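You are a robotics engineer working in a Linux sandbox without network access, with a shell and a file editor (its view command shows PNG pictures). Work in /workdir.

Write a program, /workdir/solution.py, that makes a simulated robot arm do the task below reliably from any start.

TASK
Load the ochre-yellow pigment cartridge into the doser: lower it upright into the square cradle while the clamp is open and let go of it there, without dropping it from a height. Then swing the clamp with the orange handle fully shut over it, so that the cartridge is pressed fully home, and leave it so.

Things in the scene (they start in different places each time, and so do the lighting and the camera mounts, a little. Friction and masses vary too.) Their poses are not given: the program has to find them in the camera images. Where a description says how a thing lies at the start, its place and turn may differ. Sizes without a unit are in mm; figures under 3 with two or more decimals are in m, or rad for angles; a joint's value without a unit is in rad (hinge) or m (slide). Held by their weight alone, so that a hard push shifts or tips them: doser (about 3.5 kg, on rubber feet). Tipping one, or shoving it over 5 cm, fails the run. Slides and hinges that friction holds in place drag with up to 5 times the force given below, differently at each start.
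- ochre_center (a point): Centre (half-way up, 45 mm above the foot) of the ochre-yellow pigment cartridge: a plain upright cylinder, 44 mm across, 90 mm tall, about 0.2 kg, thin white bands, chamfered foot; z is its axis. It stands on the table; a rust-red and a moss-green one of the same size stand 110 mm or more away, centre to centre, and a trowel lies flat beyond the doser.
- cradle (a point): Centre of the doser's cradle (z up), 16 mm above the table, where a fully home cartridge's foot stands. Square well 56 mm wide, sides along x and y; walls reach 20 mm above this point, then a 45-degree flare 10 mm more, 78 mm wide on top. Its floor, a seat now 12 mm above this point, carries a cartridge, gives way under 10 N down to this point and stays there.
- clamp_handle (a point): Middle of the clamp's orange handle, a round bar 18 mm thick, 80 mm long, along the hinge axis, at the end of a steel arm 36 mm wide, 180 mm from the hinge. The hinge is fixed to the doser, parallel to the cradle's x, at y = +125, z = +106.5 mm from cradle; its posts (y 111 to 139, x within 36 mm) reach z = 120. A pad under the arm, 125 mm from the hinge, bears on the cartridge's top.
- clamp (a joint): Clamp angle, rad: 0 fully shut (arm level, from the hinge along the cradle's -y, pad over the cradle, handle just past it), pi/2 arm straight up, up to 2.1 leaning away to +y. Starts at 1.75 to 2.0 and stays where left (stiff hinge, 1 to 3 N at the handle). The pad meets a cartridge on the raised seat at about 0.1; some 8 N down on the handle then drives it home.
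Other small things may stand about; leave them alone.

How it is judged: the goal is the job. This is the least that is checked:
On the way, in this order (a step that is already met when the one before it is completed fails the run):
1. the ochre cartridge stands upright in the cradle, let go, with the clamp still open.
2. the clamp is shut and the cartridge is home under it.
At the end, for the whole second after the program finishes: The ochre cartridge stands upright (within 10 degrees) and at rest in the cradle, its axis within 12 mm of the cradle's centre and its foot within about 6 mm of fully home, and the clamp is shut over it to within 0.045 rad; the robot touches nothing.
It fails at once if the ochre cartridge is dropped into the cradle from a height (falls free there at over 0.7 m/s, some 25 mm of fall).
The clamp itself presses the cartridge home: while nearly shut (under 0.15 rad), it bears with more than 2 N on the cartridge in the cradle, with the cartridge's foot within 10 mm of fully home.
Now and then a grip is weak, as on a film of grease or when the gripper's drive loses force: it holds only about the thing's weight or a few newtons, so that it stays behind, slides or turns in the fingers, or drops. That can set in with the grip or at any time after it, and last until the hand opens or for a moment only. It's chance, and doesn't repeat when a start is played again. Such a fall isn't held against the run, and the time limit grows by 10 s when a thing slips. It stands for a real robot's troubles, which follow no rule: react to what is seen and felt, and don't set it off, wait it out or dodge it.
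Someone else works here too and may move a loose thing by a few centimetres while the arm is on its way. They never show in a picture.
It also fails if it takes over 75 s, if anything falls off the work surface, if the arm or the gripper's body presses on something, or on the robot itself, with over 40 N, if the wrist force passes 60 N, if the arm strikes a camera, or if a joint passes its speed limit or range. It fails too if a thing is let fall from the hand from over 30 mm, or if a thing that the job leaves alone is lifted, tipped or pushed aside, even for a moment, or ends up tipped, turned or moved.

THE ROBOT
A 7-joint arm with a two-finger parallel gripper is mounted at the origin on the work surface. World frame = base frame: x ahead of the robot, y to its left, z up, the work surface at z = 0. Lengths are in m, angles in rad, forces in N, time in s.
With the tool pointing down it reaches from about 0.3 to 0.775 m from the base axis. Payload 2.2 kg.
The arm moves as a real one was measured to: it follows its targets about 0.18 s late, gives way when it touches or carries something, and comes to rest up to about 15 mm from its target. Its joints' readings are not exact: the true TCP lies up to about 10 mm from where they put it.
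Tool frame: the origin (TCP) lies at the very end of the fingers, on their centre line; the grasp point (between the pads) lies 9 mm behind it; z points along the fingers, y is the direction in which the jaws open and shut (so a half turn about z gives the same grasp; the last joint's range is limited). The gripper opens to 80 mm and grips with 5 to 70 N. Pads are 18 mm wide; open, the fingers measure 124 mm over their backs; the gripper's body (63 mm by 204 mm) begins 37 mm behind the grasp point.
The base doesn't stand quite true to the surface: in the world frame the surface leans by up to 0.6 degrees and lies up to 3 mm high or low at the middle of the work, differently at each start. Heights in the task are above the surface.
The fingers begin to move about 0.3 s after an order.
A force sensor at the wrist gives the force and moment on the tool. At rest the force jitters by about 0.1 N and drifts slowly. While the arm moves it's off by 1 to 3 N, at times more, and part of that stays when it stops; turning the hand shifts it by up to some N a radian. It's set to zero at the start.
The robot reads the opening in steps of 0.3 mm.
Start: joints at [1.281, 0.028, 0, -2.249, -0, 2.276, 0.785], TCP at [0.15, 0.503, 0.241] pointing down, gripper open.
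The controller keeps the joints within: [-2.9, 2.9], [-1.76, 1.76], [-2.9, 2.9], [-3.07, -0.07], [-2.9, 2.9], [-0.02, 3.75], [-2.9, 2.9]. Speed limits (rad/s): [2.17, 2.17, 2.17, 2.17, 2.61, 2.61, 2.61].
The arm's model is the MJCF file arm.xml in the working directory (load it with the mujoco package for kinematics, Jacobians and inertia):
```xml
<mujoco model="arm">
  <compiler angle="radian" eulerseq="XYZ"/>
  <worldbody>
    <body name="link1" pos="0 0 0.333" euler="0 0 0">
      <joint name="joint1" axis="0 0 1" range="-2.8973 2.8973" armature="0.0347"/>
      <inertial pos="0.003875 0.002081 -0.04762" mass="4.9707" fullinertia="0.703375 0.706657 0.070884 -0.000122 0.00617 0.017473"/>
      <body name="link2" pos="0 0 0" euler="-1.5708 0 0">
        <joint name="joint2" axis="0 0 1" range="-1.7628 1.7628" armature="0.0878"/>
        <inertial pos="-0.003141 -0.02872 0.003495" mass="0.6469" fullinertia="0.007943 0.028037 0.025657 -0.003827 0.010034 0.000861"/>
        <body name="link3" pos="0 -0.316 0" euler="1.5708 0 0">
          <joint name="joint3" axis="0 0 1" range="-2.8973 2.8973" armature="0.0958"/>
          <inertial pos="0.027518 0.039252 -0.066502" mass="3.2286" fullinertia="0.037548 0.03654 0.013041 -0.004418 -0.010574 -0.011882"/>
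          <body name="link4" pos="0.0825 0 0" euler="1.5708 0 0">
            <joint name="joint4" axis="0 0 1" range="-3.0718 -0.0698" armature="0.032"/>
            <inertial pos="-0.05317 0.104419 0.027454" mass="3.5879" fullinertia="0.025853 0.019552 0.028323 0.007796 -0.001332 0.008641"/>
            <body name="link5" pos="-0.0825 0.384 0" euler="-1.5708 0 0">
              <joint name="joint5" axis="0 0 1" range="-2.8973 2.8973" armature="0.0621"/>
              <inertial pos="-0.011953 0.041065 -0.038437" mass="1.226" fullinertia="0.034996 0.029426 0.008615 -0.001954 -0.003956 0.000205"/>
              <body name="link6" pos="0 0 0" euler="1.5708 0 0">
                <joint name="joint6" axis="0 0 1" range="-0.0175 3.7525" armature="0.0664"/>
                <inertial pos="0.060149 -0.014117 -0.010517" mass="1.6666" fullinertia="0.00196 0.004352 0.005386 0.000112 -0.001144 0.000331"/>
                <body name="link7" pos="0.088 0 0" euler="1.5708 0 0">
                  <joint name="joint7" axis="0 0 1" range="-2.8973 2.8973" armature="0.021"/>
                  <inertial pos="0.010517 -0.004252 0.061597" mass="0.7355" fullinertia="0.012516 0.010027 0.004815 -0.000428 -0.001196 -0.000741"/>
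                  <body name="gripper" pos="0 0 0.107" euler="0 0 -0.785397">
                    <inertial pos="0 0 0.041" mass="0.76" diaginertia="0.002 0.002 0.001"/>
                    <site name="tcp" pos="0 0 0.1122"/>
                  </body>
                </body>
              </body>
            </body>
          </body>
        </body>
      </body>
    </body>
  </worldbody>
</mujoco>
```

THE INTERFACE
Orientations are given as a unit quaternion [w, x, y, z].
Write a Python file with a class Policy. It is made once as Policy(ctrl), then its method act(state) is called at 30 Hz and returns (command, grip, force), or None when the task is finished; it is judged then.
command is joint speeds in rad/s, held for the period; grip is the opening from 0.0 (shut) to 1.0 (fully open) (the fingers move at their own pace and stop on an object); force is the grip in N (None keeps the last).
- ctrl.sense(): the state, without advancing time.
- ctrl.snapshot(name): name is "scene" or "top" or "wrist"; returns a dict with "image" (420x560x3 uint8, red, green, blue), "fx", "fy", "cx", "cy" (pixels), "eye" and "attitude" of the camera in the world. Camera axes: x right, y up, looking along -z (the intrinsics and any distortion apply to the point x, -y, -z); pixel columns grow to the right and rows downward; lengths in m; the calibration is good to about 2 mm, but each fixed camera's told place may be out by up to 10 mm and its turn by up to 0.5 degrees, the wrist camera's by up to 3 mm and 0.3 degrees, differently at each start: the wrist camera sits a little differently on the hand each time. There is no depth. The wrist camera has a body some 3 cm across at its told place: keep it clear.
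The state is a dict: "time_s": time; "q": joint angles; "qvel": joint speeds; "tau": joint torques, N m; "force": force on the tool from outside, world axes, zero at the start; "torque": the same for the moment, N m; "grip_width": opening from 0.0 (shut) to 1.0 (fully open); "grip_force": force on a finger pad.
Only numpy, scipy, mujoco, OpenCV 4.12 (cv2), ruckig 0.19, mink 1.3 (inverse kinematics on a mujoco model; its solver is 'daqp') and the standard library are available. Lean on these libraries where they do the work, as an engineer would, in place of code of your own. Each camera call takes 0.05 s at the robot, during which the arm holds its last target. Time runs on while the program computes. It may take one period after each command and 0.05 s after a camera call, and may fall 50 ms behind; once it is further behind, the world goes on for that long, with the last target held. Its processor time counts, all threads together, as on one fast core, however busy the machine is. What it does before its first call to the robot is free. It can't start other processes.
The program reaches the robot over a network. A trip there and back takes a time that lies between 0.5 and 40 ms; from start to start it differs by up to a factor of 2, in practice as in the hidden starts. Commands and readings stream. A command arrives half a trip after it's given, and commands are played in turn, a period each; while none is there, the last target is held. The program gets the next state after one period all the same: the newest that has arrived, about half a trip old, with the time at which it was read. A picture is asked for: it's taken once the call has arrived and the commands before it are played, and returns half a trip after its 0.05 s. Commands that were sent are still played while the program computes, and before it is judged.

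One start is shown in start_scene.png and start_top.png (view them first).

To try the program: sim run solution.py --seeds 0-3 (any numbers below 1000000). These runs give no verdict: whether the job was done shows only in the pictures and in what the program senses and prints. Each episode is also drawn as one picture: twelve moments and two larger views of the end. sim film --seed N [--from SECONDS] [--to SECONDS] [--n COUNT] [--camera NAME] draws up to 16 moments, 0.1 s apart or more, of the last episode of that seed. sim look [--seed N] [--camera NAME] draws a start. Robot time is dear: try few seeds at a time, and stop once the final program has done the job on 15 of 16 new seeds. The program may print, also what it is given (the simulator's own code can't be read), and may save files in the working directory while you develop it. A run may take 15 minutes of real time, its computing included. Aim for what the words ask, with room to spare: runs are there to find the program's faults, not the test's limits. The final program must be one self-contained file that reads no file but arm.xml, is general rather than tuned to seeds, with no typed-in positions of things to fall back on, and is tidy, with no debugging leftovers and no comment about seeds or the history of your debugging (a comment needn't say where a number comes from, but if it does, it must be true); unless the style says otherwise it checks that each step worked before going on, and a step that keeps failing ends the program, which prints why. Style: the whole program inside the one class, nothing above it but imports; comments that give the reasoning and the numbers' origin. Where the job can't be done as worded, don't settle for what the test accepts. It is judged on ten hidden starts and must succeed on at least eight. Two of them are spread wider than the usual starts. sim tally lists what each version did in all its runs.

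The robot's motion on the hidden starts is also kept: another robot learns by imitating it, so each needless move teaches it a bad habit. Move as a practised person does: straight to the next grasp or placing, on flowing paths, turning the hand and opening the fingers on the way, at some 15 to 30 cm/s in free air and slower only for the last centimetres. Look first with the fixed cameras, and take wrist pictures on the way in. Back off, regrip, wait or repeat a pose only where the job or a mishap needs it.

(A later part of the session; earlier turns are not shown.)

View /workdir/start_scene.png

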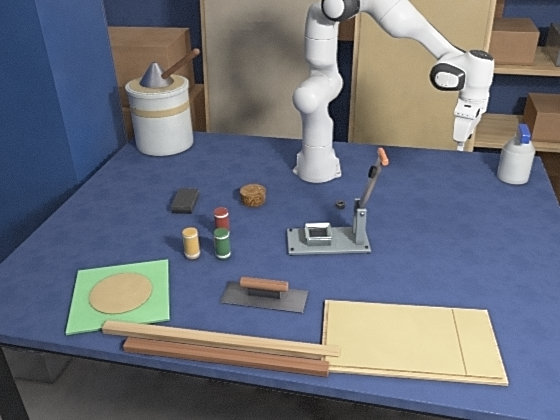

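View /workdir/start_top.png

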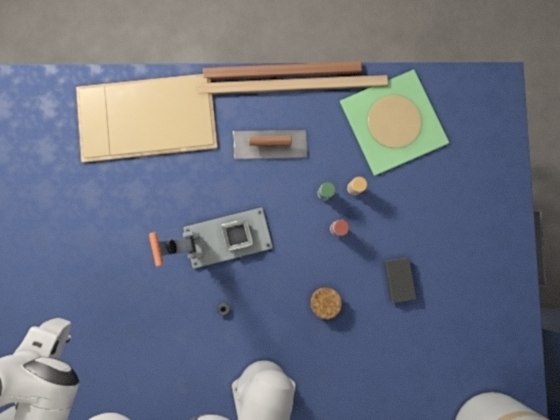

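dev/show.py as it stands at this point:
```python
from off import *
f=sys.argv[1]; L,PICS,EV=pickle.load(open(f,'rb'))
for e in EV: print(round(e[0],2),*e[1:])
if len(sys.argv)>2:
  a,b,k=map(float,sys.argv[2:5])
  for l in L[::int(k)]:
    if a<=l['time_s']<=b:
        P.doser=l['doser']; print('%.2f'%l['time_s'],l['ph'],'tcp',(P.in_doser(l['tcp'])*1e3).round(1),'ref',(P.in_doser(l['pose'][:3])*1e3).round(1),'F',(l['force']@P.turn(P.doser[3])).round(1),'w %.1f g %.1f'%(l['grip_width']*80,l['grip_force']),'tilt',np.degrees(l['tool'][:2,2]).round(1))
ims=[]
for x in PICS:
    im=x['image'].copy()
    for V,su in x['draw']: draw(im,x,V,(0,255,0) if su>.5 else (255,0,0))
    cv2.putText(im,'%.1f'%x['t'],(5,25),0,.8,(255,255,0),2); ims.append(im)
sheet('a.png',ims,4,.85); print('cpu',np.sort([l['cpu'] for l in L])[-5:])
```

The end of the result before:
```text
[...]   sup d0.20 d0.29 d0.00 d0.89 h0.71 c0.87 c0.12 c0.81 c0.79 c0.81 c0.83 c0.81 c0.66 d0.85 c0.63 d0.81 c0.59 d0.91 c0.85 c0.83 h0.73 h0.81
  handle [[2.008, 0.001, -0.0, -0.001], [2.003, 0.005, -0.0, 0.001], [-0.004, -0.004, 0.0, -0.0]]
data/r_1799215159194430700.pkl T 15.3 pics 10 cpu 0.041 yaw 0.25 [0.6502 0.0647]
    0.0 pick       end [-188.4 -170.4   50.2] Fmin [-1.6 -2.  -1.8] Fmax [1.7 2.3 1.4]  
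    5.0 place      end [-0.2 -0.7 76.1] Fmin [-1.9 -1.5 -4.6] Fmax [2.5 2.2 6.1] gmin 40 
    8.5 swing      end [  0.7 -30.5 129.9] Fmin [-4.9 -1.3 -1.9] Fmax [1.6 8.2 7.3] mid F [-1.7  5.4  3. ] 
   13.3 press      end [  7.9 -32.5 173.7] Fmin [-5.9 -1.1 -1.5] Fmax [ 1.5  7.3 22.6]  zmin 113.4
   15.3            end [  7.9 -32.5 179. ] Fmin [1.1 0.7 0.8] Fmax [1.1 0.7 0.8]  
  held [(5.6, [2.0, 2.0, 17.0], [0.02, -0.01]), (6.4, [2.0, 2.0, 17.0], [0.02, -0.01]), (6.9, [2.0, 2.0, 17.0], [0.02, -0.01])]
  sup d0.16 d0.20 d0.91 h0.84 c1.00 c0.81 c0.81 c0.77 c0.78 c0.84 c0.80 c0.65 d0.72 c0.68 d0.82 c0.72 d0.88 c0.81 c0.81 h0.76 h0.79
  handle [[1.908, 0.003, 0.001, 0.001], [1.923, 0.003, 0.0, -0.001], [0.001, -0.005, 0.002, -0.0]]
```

```bash
cd /workdir/dev; python show.py data/r_1799215160437721952.pkl 3 16 3 | cut -c1-150
```

View /workdir/pics/a.png

```text
0.0 fit_doser [ 0.0466  0.5839  0.016  -1.014 ] 0.13
0.0 fit_doser [ 0.4422 -0.0236  0.0158 -0.2796] 0.96
0.0 find_handle [ 1.8999 -0.0002 -0.0001 -0.0005] 0.47
0.0 fit_cartridge [-0.0014  0.0038  0.0001  0.001   0.0005  0.    ] 0.96
0.0 fit_cartridge [-0.0098  0.0185  0.0001  0.0001 -0.0013 -0.    ] 0.37
2.39 fit_doser [ 0.4356 -0.0322  0.0229 -0.2632] 0.26
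2.39 fit_doser [ 0.4708 -0.0416  0.0226 -0.2545] 0.84
3.65 fit_cartridge [ 0.0183 -0.0191  0.0033 -0.0211 -0.0107  0.1874] 0.87
3.65 fit_cartridge [-0.0024  0.0069  0.0047 -0.0267 -0.0141  0.0618] 0.86
4.08 fit_cartridge [-0.0032  0.0031  0.002  -0.0291 -0.0013 -0.0096] 0.86
4.08 fit_cartridge [-0.0006  0.0075  0.0022 -0.0306 -0.002  -0.0094] 0.86
4.31 fit_cartridge [-0.0018  0.0017 -0.0032  0.0179  0.0051 -0.0231] 0.86
4.31 fit_cartridge [ 0.0013  0.007  -0.0031  0.0154  0.0066  0.0373] 0.84
6.47 fit_cartridge [ 0.0025  0.0008  0.0009 -0.0033  0.0011 -0.0001] 0.88
6.47 held [ 0.0025  0.0008  0.0153  0.0266 -0.0032 -0.9994] None
7.39 fit_doser [ 0.457  -0.038   0.0141 -0.2532] 0.75
7.39 fit_cartridge [ 0.0001  0.0001  0.     -0.0006  0.003   0.0004] 0.89
7.39 held [ 0.0026  0.0009  0.0153  0.0236 -0.0038 -0.9995] None
7.82 fit_doser [ 0.4594 -0.0386  0.0132 -0.2458] 0.69
7.82 fit_cartridge [-0.0002 -0.0002  0.0001  0.0036 -0.0009  0.    ] 0.66
7.82 held [ 0.0024  0.0007  0.0154  0.0245 -0.0002 -0.9994] None
10.15 fit_doser [ 0.4612 -0.0373  0.0166 -0.2476] 0.72
10.15 fit_cartridge [ 0.0018 -0.0018  0.0038 -0.0165 -0.0194 -0.0929] 0.69
10.15 fit_cartridge [ 0.0024  0.0099  0.0036 -0.0148 -0.0221 -0.0535] 0.69
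11.07 find_handle [ 1.9471 -0.0013 -0.0041 -0.0109] 0.54
16.07 find_handle [-0.0095 -0.0039  0.0033 -0.    ] 0.69
3.02 pick tcp [  8.8 -24.6 313.6] ref [ 50.9 -61.5 292.4] F [0.4 0.2 0.1] w 79.9 g 0.0 tilt [ 1.4 -0.1]
3.12 pick tcp [ 26.3 -44.1 306.2] ref [ 67.8 -79.4 281.2] F [-0.4 -0.7  0.6] w 79.9 g 0.0 tilt [ 1.4 -0.1]
3.22 pick tcp [ 43.4 -62.8 297. ] ref [ 84.1 -96.4 268. ] F [ 0.1 -1.1  0.2] w 79.9 g 0.0 tilt [ 1.3 -0.2]
3.32 pick tcp [ 60.2 -80.6 286.1] ref [  99.6 -112.2  252.6] F [ 0.5 -0.3  0.3] w 79.9 g 0.0 tilt [ 1.2 -0.3]
3.42 pick tcp [ 76.5 -97.7 273.3] ref [ 114.4 -127.4  235.9] F [0.6 0.3 0.4] w 79.9 g 0.0 tilt [ 1.1 -0.3]
3.52 pick tcp [  92.  -113.8  258.3] ref [ 128.5 -141.8  217.9] F [ 0.4 -0.6  2. ] w 79.9 g 0.0 tilt [ 1.  -0.4]
3.62 pick tcp [ 106.9 -129.   241.7] ref [ 141.5 -155.   198.3] F [ 0.9 -0.6  1.2] w 79.9 g 0.0 tilt [ 0.9 -0.4]
3.77 pick tcp [ 128.4 -151.2  212.7] ref [ 154.2 -167.3  177.7] F [ 0.7 -0.5 -0.8] w 79.9 g 0.0 tilt [ 0.7 -0.4]
3.88 pick tcp [ 138.3 -161.3  195.9] ref [ 170.2 -180.2  155.9] F [ 0.   0.5 -0.8] w 79.9 g 0.0 tilt [ 0.4 -0.4]
3.98 pick tcp [ 148.6 -170.3  180.5] ref [ 182.6 -189.   133.7] F [-0.1  0.8  0.7] w 79.9 g 0.0 tilt [ 0.4 -0.4]
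4.08 pick tcp [ 161.  -180.5  163.5] ref [ 185.8 -191.2  113.1] F [ 0.6 -0.9  0.5] w 79.9 g 0.0 tilt [ 0.5 -0.4]
4.24 pick tcp [ 178.2 -194.1  128.6] ref [ 183.2 -189.6   98.1] F [ 0.3 -0.3 -1.5] w 79.9 g 0.0 tilt [ 0.3 -0.4]
4.40 pick tcp [ 179.7 -193.9   98. ] ref [ 181.8 -188.1   83.4] F [ 0.2  0.1 -0.5] w 79.9 g 0.0 tilt [-0.5 -0. ]
4.50 pick tcp [ 178.5 -190.4   83.2] ref [ 180.4 -187.5   70.6] F [-0.2 -0.4 -0.6] w 79.9 g 0.0 tilt [-0.9  0.3]
4.60 pick tcp [ 178.3 -188.3   72.8] ref [ 180.  -187.6   61.7] F [-0.5  0.5  0.1] w 79.9 g 0.0 tilt [-0.9  0.4]
4.70 pick tcp [ 178.2 -188.    63.5] ref [ 180.  -187.6   58.1] F [-0.4 -0.5 -0.7] w 79.9 g 0.0 tilt [-0.9  0.4]
4.80 pick tcp [ 179.  -188.1   56.3] ref [ 180.  -187.6   54.7] F [-0.1 -0.1 -0.3] w 79.9 g 0.0 tilt [-0.6  0.2]
4.90 pick tcp [ 179.4 -188.2   52.2] ref [ 180.  -187.6   48.8] F [-0.3 -0.1 -0.4] w 79.9 g 0.0 tilt [-0.4  0.2]
5.00 pick tcp [ 179.9 -188.2   50.3] ref [ 180.  -187.6   42.8] F [ 0.2 -0.6  0.1] w 79.9 g 0.0 tilt [-0.3  0.1]
5.10 pick tcp [ 180.4 -188.3   48.1] ref [ 180.  -187.6   38.7] F [-0.4 -0.1  0.5] w 79.9 g 0.0 tilt [-0.1  0. ]
5.20 pick/hold tcp [ 180.6 -188.4   44.5] ref [ 180.  -187.6   38.5] F [0.2 0.3 0.1] w 79.9 g 0.0 tilt [ 0. -0.]
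5.30 pick/hold tcp [ 179.7 -188.2   40.3] ref [ 180.  -187.6   38.5] F [-0.1 -0.1 -0.3] w 79.9 g 0.0 tilt [-0.1  0. ]
5.40 pick/hold tcp [ 179.1 -188.1   38.8] ref [ 180.  -187.6   38.5] F [-0.1 -0.1 -0.2] w 79.9 g 0.0 tilt [-0.2  0.1]
5.50 pick/hold tcp [ 179.1 -188.1   38.8] ref [ 180.  -187.6   38.5] F [-0.1 -0.1 -0. ] w 79.9 g 0.0 tilt [-0.2  0.1]
5.60 pick/hold tcp [ 179.2 -188.1   38.8] ref [ 180.  -187.6   38.5] F [-0.  -0.3  0.1] w 74.6 g 0.0 tilt [-0.2  0.1]
5.70 pick/hold tcp [ 179.2 -188.1   38.8] ref [ 180.  -187.6   38.5] F [-0.  -0.4  0.2] w 65.1 g 0.0 tilt [-0.2  0.1]
5.80 pick/hold tcp [ 179.2 -188.1   38.8] ref [ 180.  -187.6   38.5] F [ 0.1 -0.3  0.1] w 55.4 g 0.0 tilt [-0.2  0.1]
5.90 pick/hold tcp [ 179.3 -188.1   38.8] ref [ 180.  -187.6   38.5] F [ 0.1 -0.2  0.1] w 45.5 g 0.0 tilt [-0.2  0.1]
6.00 place tcp [ 179.3 -188.2   38.9] ref [ 179.9 -187.6   39.8] F [-0.4 -0.2 -0.3] w 42.9 g 39.9 tilt [-0.2  0.1]
6.10 place tcp [ 179.3 -188.2   38.9] ref [ 179.8 -187.5   47.8] F [-0.4 -0.2 -0.3] w 42.9 g 39.9 tilt [-0.2  0.1]
6.20 place tcp [ 179.7 -188.2   39.6] ref [ 178.9 -186.5   63.7] F [-0.4 -0.  -1.2] w 43.2 g 12.0 tilt [-0.1  0. ]
6.30 place tcp [ 180.1 -188.2   42.8] ref [ 175.5 -183.    86.9] F [ 0.  -0.4 -3.3] w 42.9 g 40.0 tilt [-0.1  0. ]
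6.40 place tcp [ 180.3 -187.4   52.2] ref [ 168.1 -175.2  111.5] F [-0.3 -0.7 -4. ] w 42.9 g 40.0 tilt [-0.2  0.1]
6.56 place tcp [ 179.9 -180.5   84.8] ref [ 156.1 -163.3  132.6] F [ 0.8 -0.9 -2.2] w 42.9 g 40.0 tilt [-0.3  0.2]
6.66 place tcp [ 176.4 -172.4  108.8] ref [ 139.9 -149.1  148.1] F [ 0.2  0.1 -1.6] w 42.9 g 40.0 tilt [-0.2  0.1]
6.76 place tcp [ 168.6 -162.8  128.1] ref [ 122.4 -130.8  157.1] F [ 0.8  0.4 -1.4] w 42.9 g 40.0 tilt [-0.1  0.1]
6.86 place tcp [ 157.4 -149.9  143.7] ref [ 104.  -111.5  161.5] F [ 0.8 -0.4 -1.4] w 42.9 g 40.0 tilt [ 0.2 -0. ]
6.96 place tcp [ 142.4 -132.7  155.6] ref [ 85.4 -92.  162.5] F [ 2.2 -0.6 -1.1] w 42.9 g 40.0 tilt [ 0.3 -0. ]
7.06 place tcp [ 125.2 -112.3  162.8] ref [ 66.8 -72.5 162. ] F [-0.  -0.4 -1.2] w 42.9 g 40.0 tilt [ 0.3 -0. ]
7.16 place tcp [106.  -90.8 165. ] ref [ 48.2 -53.  160.5] F [-0.9  0.3 -1.3] w 42.9 g 40.0 tilt [ 0.4 -0. ]
7.26 place tcp [ 86.  -69.8 163.7] ref [ 30.6 -34.5 157.6] F [ 0.2  0.8 -1.9] w 42.9 g 40.0 tilt [0.3 0. ]
7.36 place tcp [ 65.9 -49.8 160.8] ref [ 16.  -19.1 153. ] F [-0.4  0.5 -3.4] w 42.9 g 40.0 tilt [0.2 0. ]
7.52 place tcp [ 50.7 -22.  163.5] ref [ 16.6  -5.5 152. ] F [-2.5  1.3 -2.5] w 42.9 g 40.0 tilt [0.1 0. ]
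7.62 place tcp [ 37.4 -10.8 160.2] ref [  5.3   0.1 133.8] F [-0.8  0.5 -1.5] w 42.9 g 40.0 tilt [0.1 0. ]
7.72 place tcp [ 25.1  -2.8 152.5] ref [ -0.2  -1.3 118.6] F [0.  0.8 0.1] w 42.9 g 40.0 tilt [0.1 0. ]
7.82 place tcp [  8.6   1.5 137.9] ref [ -3.5  -1.5 109.5] F [-0.3  1.  -0.5] w 42.9 g 40.0 tilt [-0.2  0. ]
7.98 place tcp [ -7.7  -0.5 112.1] ref [ -1.3  -1.4 101.9] F [-1.3  0.6 -2.6] w 42.9 g 40.0 tilt [-0.6  0.1]
8.08 place tcp [ -7.9  -0.7 105. ] ref [ -0.8  -1.3 100.9] F [-0.4 -0.2 -2.4] w 42.9 g 40.0 tilt [-0.4  0.1]
8.18 place tcp [ -4.9  -0.5 102.2] ref [ -0.8  -1.3 100.2] F [ 0.3 -0.1 -2.2] w 42.9 g 40.0 tilt [0.2 0. ]
8.28 place tcp [ -3.3  -0.5 102.1] ref [-0.8 -1.3 96. ] F [ 0.4 -0.5 -1.8] w 42.9 g 40.0 tilt [0.2 0. ]
8.38 place tcp [ -2.1  -0.5 102.8] ref [-0.8 -1.3 91.5] F [ 0.  -0.3 -1.4] w 42.9 g 40.0 tilt [ 0.4 -0. ]
8.48 place tcp [ -1.4  -0.6 101.6] ref [-0.8 -1.3 87. ] F [ 0.2  0.  -1.7] w 42.9 g 40.0 tilt [ 0.5 -0. ]
8.58 place tcp [-1.2 -0.6 97.9] ref [-0.8 -1.3 82.5] F [-0.1 -0.2 -1.8] w 42.9 g 40.0 tilt [ 0.5 -0. ]
8.68 place tcp [-1.5 -0.7 92.4] ref [-0.8 -1.3 78. ] F [ 0.1 -0.  -1.7] w 42.9 g 40.0 tilt [ 0.5 -0. ]
8.78 place tcp [-1.7 -0.7 86.4] ref [-0.8 -1.3 73.5] F [-0.2 -0.2 -1.3] w 42.9 g 40.0 tilt [0.4 0. ]
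8.88 place tcp [-1.6 -0.7 80.7] ref [-0.8 -1.3 69. ] F [ 0.4 -0.6 -1.7] w 42.9 g 40.0 tilt [0.3 0. ]
8.98 place tcp [-0.7 -0.5 76.1] ref [-0.8 -1.3 64.6] F [ 0.   1.9 -1.7] w 42.9 g 40.0 tilt [0.4 0. ]
9.08 place/hold tcp [ 1.1 -0.2 74.8] ref [-0.2 -0.4 75. ] F [-1.2  0.9  3.9] w 42.9 g 40.0 tilt [ 0.6 -0. ]
9.18 place/hold tcp [ 1.7 -0.1 75. ] ref [-0.2 -0.4 75. ] F [ 0.2  0.7 -0.6] w 42.9 g 40.0 tilt [ 0.7 -0. ]
9.28 place/hold tcp [ 1.6 -0.1 75. ] ref [-0.2 -0.4 75. ] F [ 0.6  1.  -0.8] w 42.9 g 40.0 tilt [ 0.5 -0. ]
9.38 place/hold tcp [ 1.2 -0.2 75. ] ref [-0.2 -0.4 75. ] F [ 0.1 -0.1 -0.2] w 45.5 g 0.0 tilt [0.3 0. ]
9.48 swing tcp [ 0.9 -0.3 75. ] ref [-0.2 -0.4 75. ] F [-0.  0. -0.] w 54.4 g 0.0 tilt [0.1 0. ]
9.58 swing tcp [ 0.9 -0.3 75. ] ref [-0.2 -0.4 78.1] F [-0.  -0.2  0.1] w 64.1 g 0.0 tilt [0.1 0. ]
9.68 swing tcp [ 0.8 -0.3 75. ] ref [-0.2 -0.2 88.8] F [ 0.1 -0.2 -0. ] w 74.1 g 0.0 tilt [0.1 0. ]
9.78 swing tcp [ 0.1 -0.4 75.6] ref [ -0.2   0.4 107.4] F [-0.2 -0.2 -0.7] w 79.2 g 0.0 tilt [-0.3  0.1]
9.88 swing tcp [ 0.1 -0.4 81.1] ref [ -0.2   2.2 132.9] F [-0.7 -1.  -1.1] w 79.9 g 0.0 tilt [-0.7  0.1]
9.98 swing tcp [ 3.3  0.1 96.2] ref [ -0.1   5.  159.7] F [ 0.1  0.2 -1.2] w 79.9 g 0.0 tilt [-0.7  0.1]
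10.08 swing tcp [  8.4   1.2 121.3] ref [ -0.1   8.9 186.4] F [1.2 0.3 0.1] w 79.9 g 0.0 tilt [-0.5  0.1]
10.24 swing tcp [ 10.6   4.2 167. ] ref [ -1.5  12.1 209.5] F [ 1.7  0.2 -0.1] w 79.9 g 0.0 tilt [-0.1  0. ]
10.34 swing tcp [  9.6   8.1 194. ] ref [ -1.5  17.9 235.9] F [ 0.3 -0.5  0.6] w 79.9 g 0.0 tilt [ 0.4 -0. ]
10.44 swing tcp [  7.   11.7 215. ] ref [ -1.5  26.5 261.4] F [-0.9  0.5  0.5] w 79.9 g 0.0 tilt [ 0.4 -0. ]
10.54 swing tcp [  5.2  16.7 236.6] ref [ -1.5  40.8 284.2] F [ 1.2 -0.4 -1. ] w 79.2 g 0.0 tilt [ 0.3 -0. ]
10.64 swing tcp [  4.4  24.7 260.5] ref [ -1.5  60.8 302.2] F [-0.4 -0.7  0.8] w 71.5 g 0.0 tilt [ 0.2 -0. ]
10.74 swing tcp [  3.4  37.5 284.7] ref [ -1.6  85.2 313.6] F [ 0.5 -1.2  0.2] w 61.8 g 0.0 tilt [ 0.3 -0. ]
10.84 swing tcp [  1.2  56.  303.5] ref [ -1.6 111.5 319.2] F [-0.5 -0.9  0.4] w 52.1 g 0.0 tilt [ 0.2 -0.1]
10.94 swing tcp [ -1.8  79.  314.9] ref [ -1.7 138.5 320.3] F [ 0.8 -0.4 -0.3] w 42.1 g 0.0 tilt [ 0.1 -0.1]
11.04 swing tcp [ -4.7 104.6 321.2] ref [ -1.7 165.1 319.5] F [-0.1  0.5  1.9] w 32.2 g 0.0 tilt [ 0.2 -0. ]
11.20 swing tcp [ -6.3 146.3 322.8] ref [ -1.8 187.6 316.1] F [-0.4  1.1  0.5] w 16.3 g 0.0 tilt [0.4 0. ]
11.30 swing tcp [ -5.9 165.9 320.4] ref [ -1.8 207.9 306.3] F [ 0.2  0.6 -0.3] w 6.4 g 0.0 tilt [0.3 0. ]
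11.40 swing tcp [ -3.9 183.3 317.7] ref [ -1.8 222.5 295.3] F [-0.6 -0.8  0.4] w 0.8 g 0.0 tilt [0.3 0. ]
11.50 swing tcp [ -2.  201.7 311.9] ref [ -1.8 227.8 282.9] F [-0.4  0.6  0.7] w 0.5 g 0.0 tilt [0.6 0.2]
11.60 swing tcp [ -1.8 217.7 301. ] ref [ -1.8 226.2 270.9] F [0.1 1.  0.6] w 0.5 g 0.0 tilt [0.6 0.2]
11.70 swing tcp [ -2.5 225.7 284.7] ref [ -1.8 219.5 260.1] F [ 0.4  1.4 -0.7] w 0.5 g 0.0 tilt [-0.1 -0. ]
11.80 swing tcp [ -0.3 225.9 268.1] ref [ -1.8 207.2 256.4] F [ 0.9  0.4 -0.3] w 0.5 g 0.0 tilt [-0.7 -0.2]
11.90 swing tcp [  2.8 220.9 256.6] ref [ -1.8 194.2 256.4] F [-0.   0.8 -0.9] w 0.5 g 0.0 tilt [-0.7 -0.2]
12.00 swing tcp [  6.2 210.8 252.5] ref [ -1.7 181.5 259.5] F [ 0.1  1.  -0.4] w 0.5 g 0.0 tilt [-0.6 -0.2]
12.10 swing tcp [  7.2 202.2 254.5] ref [ -1.7 168.8 262.4] F [-1.8  6.5  0.3] w 0.5 g 3.0 tilt [-0.4 -0.1]
12.20 swing tcp [  6.1 193.7 257.1] ref [ -1.7 154.6 264.5] F [ 0.5  6.4 -0.5] w 0.5 g 3.0 tilt [-0.3 -0.1]
12.30 swing tcp [  6.1 182.2 260. ] ref [ -1.7 137.7 265.4] F [-1.6  6.2  0.3] w 0.5 g 3.0 tilt [-0.2 -0. ]
12.40 swing tcp [  5.9 168.1 262.6] ref [ -1.6 120.7 265.1] F [-2.7  6.2  0.5] w 0.5 g 2.9 tilt [-0.1  0. ]
12.50 swing tcp [  5.4 151.8 264.2] ref [ -1.6 103.8 263.7] F [-3.5  5.   0. ] w 0.5 g 2.8 tilt [-0.1  0. ]
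12.60 swing tcp [  4.7 134.  264.3] ref [ -1.6  87.1 261.2] F [-3.1  5.2 -0.5] w 0.5 g 2.8 tilt [-0.3 -0. ]
12.70 swing tcp [  4.  116.1 262.8] ref [ -1.5  70.7 257.4] F [-2.8  6.2 -2.3] w 0.5 g 3.1 tilt [-0.5 -0.1]
12.80 swing tcp [  3.4  99.5 259.5] ref [ -1.5  54.8 251.9] F [-3.3  6.9 -2.5] w 0.5 g 3.0 tilt [-0.6 -0.1]
12.90 swing tcp [  3.1  83.8 254.9] ref [ -1.5  39.5 245. ] F [-3.2  6.6 -1.8] w 0.5 g 2.9 tilt [-0.7 -0. ]
13.00 swing tcp [  3.3  68.4 249.7] ref [ -1.5  25.  236.8] F [-3.   6.6 -0.8] w 0.5 g 2.8 tilt [-0.6 -0. ]
13.10 swing tcp [  3.3  52.9 242.5] ref [ -1.4  11.4 227.2] F [-1.7  6.2 -0.5] w 0.5 g 2.7 tilt [-0.7 -0. ]
13.20 swing tcp [  2.6  37.6 233.7] ref [ -1.4  -1.2 216.4] F [-0.   6.9 -0.5] w 0.5 g 2.6 tilt [-0.7  0. ]
13.30 swing tcp [  2.1  23.  225. ] ref [ -1.4 -12.6 204.3] F [-0.1  6.3  0.4] w 0.5 g 2.5 tilt [-0.5  0. ]
13.40 swing tcp [  1.7   9.5 215.9] ref [ -1.4 -22.6 191.1] F [0.  6.7 1. ] w 0.5 g 2.5 tilt [-0.4  0. ]
13.50 swing tcp [  1.2  -1.9 205.4] ref [ -1.4 -31.  176.9] F [ 1.1  9.3 -0.2] w 0.5 g 4.3 tilt [-0.3  0.1]
13.60 swing tcp [  1.   -9.7 192.6] ref [ -1.3 -38.  162. ] F [-0.   8.7  0.6] w 0.5 g 3.6 tilt [-0.1  0.1]
13.70 swing tcp [  0.8 -16.8 179. ] ref [ -1.3 -43.  147.7] F [0.2 9.6 1.1] w 0.5 g 3.9 tilt [-0.1  0.1]
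13.80 swing tcp [  0.6 -22.8 164.9] ref [ -1.3 -45.8 137.6] F [-0.1 10.5  1.9] w 0.5 g 4.0 tilt [-0.   0.1]
13.90 swing tcp [  0.6 -27.2 151.5] ref [ -1.3 -47.9 129. ] F [ 1.1 10.2  1.7] w 0.5 g 4.0 tilt [0.  0.1]
14.00 swing tcp [  0.6 -30.  140.4] ref [ -1.3 -48.9 124.4] F [0.2 9.4 3. ] w 0.5 g 3.8 tilt [-0.   0.1]
14.10 swing tcp [  0.8 -32.  132.2] ref [ -1.3 -49.5 121.8] F [-1.7  9.9  2.8] w 0.5 g 4.1 tilt [-0.1  0.1]
14.20 press tcp [  1.1 -33.  127.5] ref [ -1.6 -48.9 120.4] F [-3.5  9.3  7.4] w 0.5 g 6.1 tilt [-0.1  0.1]
14.30 press tcp [  1.1 -33.  127.2] ref [ -2.3 -47.1 116.4] F [-3.5  8.8  6.8] w 0.5 g 5.3 tilt [-0.1  0.1]
14.40 press tcp [  1.  -32.9 127. ] ref [ -2.9 -45.5 112.4] F [-3.   7.5  8.9] w 0.5 g 6.0 tilt [-0.1  0.1]
14.50 press tcp [  0.9 -32.9 126.5] ref [ -3.4 -44.1 108.4] F [-2.1  6.8  9. ] w 0.5 g 6.0 tilt [0.1 0.1]
14.60 press tcp [  0.9 -32.9 125.1] ref [ -3.7 -42.9 104.4] F [-1.7  6.   9.2] w 0.5 g 5.8 tilt [0.4 0. ]
14.70 press tcp [  0.9 -32.9 122.7] ref [ -4.2 -42.  100.4] F [-2.7  4.2  9.9] w 0.5 g 5.7 tilt [ 0.6 -0. ]
14.80 press tcp [  1.  -33.  119.6] ref [ -4.7 -41.3  96.4] F [-2.5  3.2  9.7] w 0.5 g 5.9 tilt [ 0.7 -0. ]
14.90 press tcp [  1.  -33.2 116.1] ref [ -5.2 -40.6  92.4] F [-2.5  3.4  9.9] w 0.5 g 5.8 tilt [ 0.7 -0. ]
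15.00 press tcp [  1.  -33.3 112.5] ref [ -5.7 -40.1  88.4] F [-2.9  2.1 11.1] w 0.5 g 6.6 tilt [ 0.6 -0. ]
15.10 press tcp [  1.1 -33.3 112. ] ref [ -7.2 -39.6  84.4] F [-6.7  2.4 19.3] w 0.5 g 10.5 tilt [ 0.7 -0. ]
15.20 press tcp [  1.  -33.4 111.9] ref [ -8.6 -39.1  80.4] F [-7.6  2.5 25. ] w 0.5 g 13.5 tilt [ 0.7 -0. ]
15.30 press tcp [  0.9 -33.4 111.8] ref [ -9.1 -38.9  79.4] F [-8.3  2.7 28.7] w 0.5 g 15.3 tilt [ 0.8 -0. ]
15.40 press tcp [  0.9 -33.4 111.8] ref [ -8.5 -38.6  84.8] F [-6.7  3.5 25.9] w 0.5 g 13.9 tilt [ 0.9 -0.1]
15.50 press tcp [  1.  -33.4 112. ] ref [ -7.1 -37.8  98. ] F [-5.2  3.7 19. ] w 0.5 g 10.5 tilt [ 0.9 -0.1]
15.60 press tcp [  1.1 -33.3 112.2] ref [ -4.8 -36.6 118.7] F [-3.   3.6 10.3] w 0.5 g 6.1 tilt [ 0.9 -0.1]
15.70 press tcp [  1.  -33.2 113. ] ref [ -2.3 -35.2 141.7] F [-0.1  2.5  0.1] w 0.5 g 0.8 tilt [ 0.6 -0. ]
15.80 press tcp [  1.7 -33.4 118.2] ref [ -0.4 -34.1 159.4] F [-0.1 -0.4 -1.3] w 0.5 g 0.0 tilt [-0.2  0.1]
15.90 press tcp [  4.9 -33.1 133.1] ref [  0.7 -33.5 169.3] F [-0.4 -0.6 -1.1] w 0.5 g 0.0 tilt [-0.6  0.2]
16.00 press tcp [  8.4 -32.8 153.2] ref [  0.9 -33.4 171.8] F [ 1.7  0.3 -0.2] w 0.5 g 0.0 tilt [-0.6  0.2]
cpu [0.0322 0.0323 0.039  0.0456 0.0612]
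```

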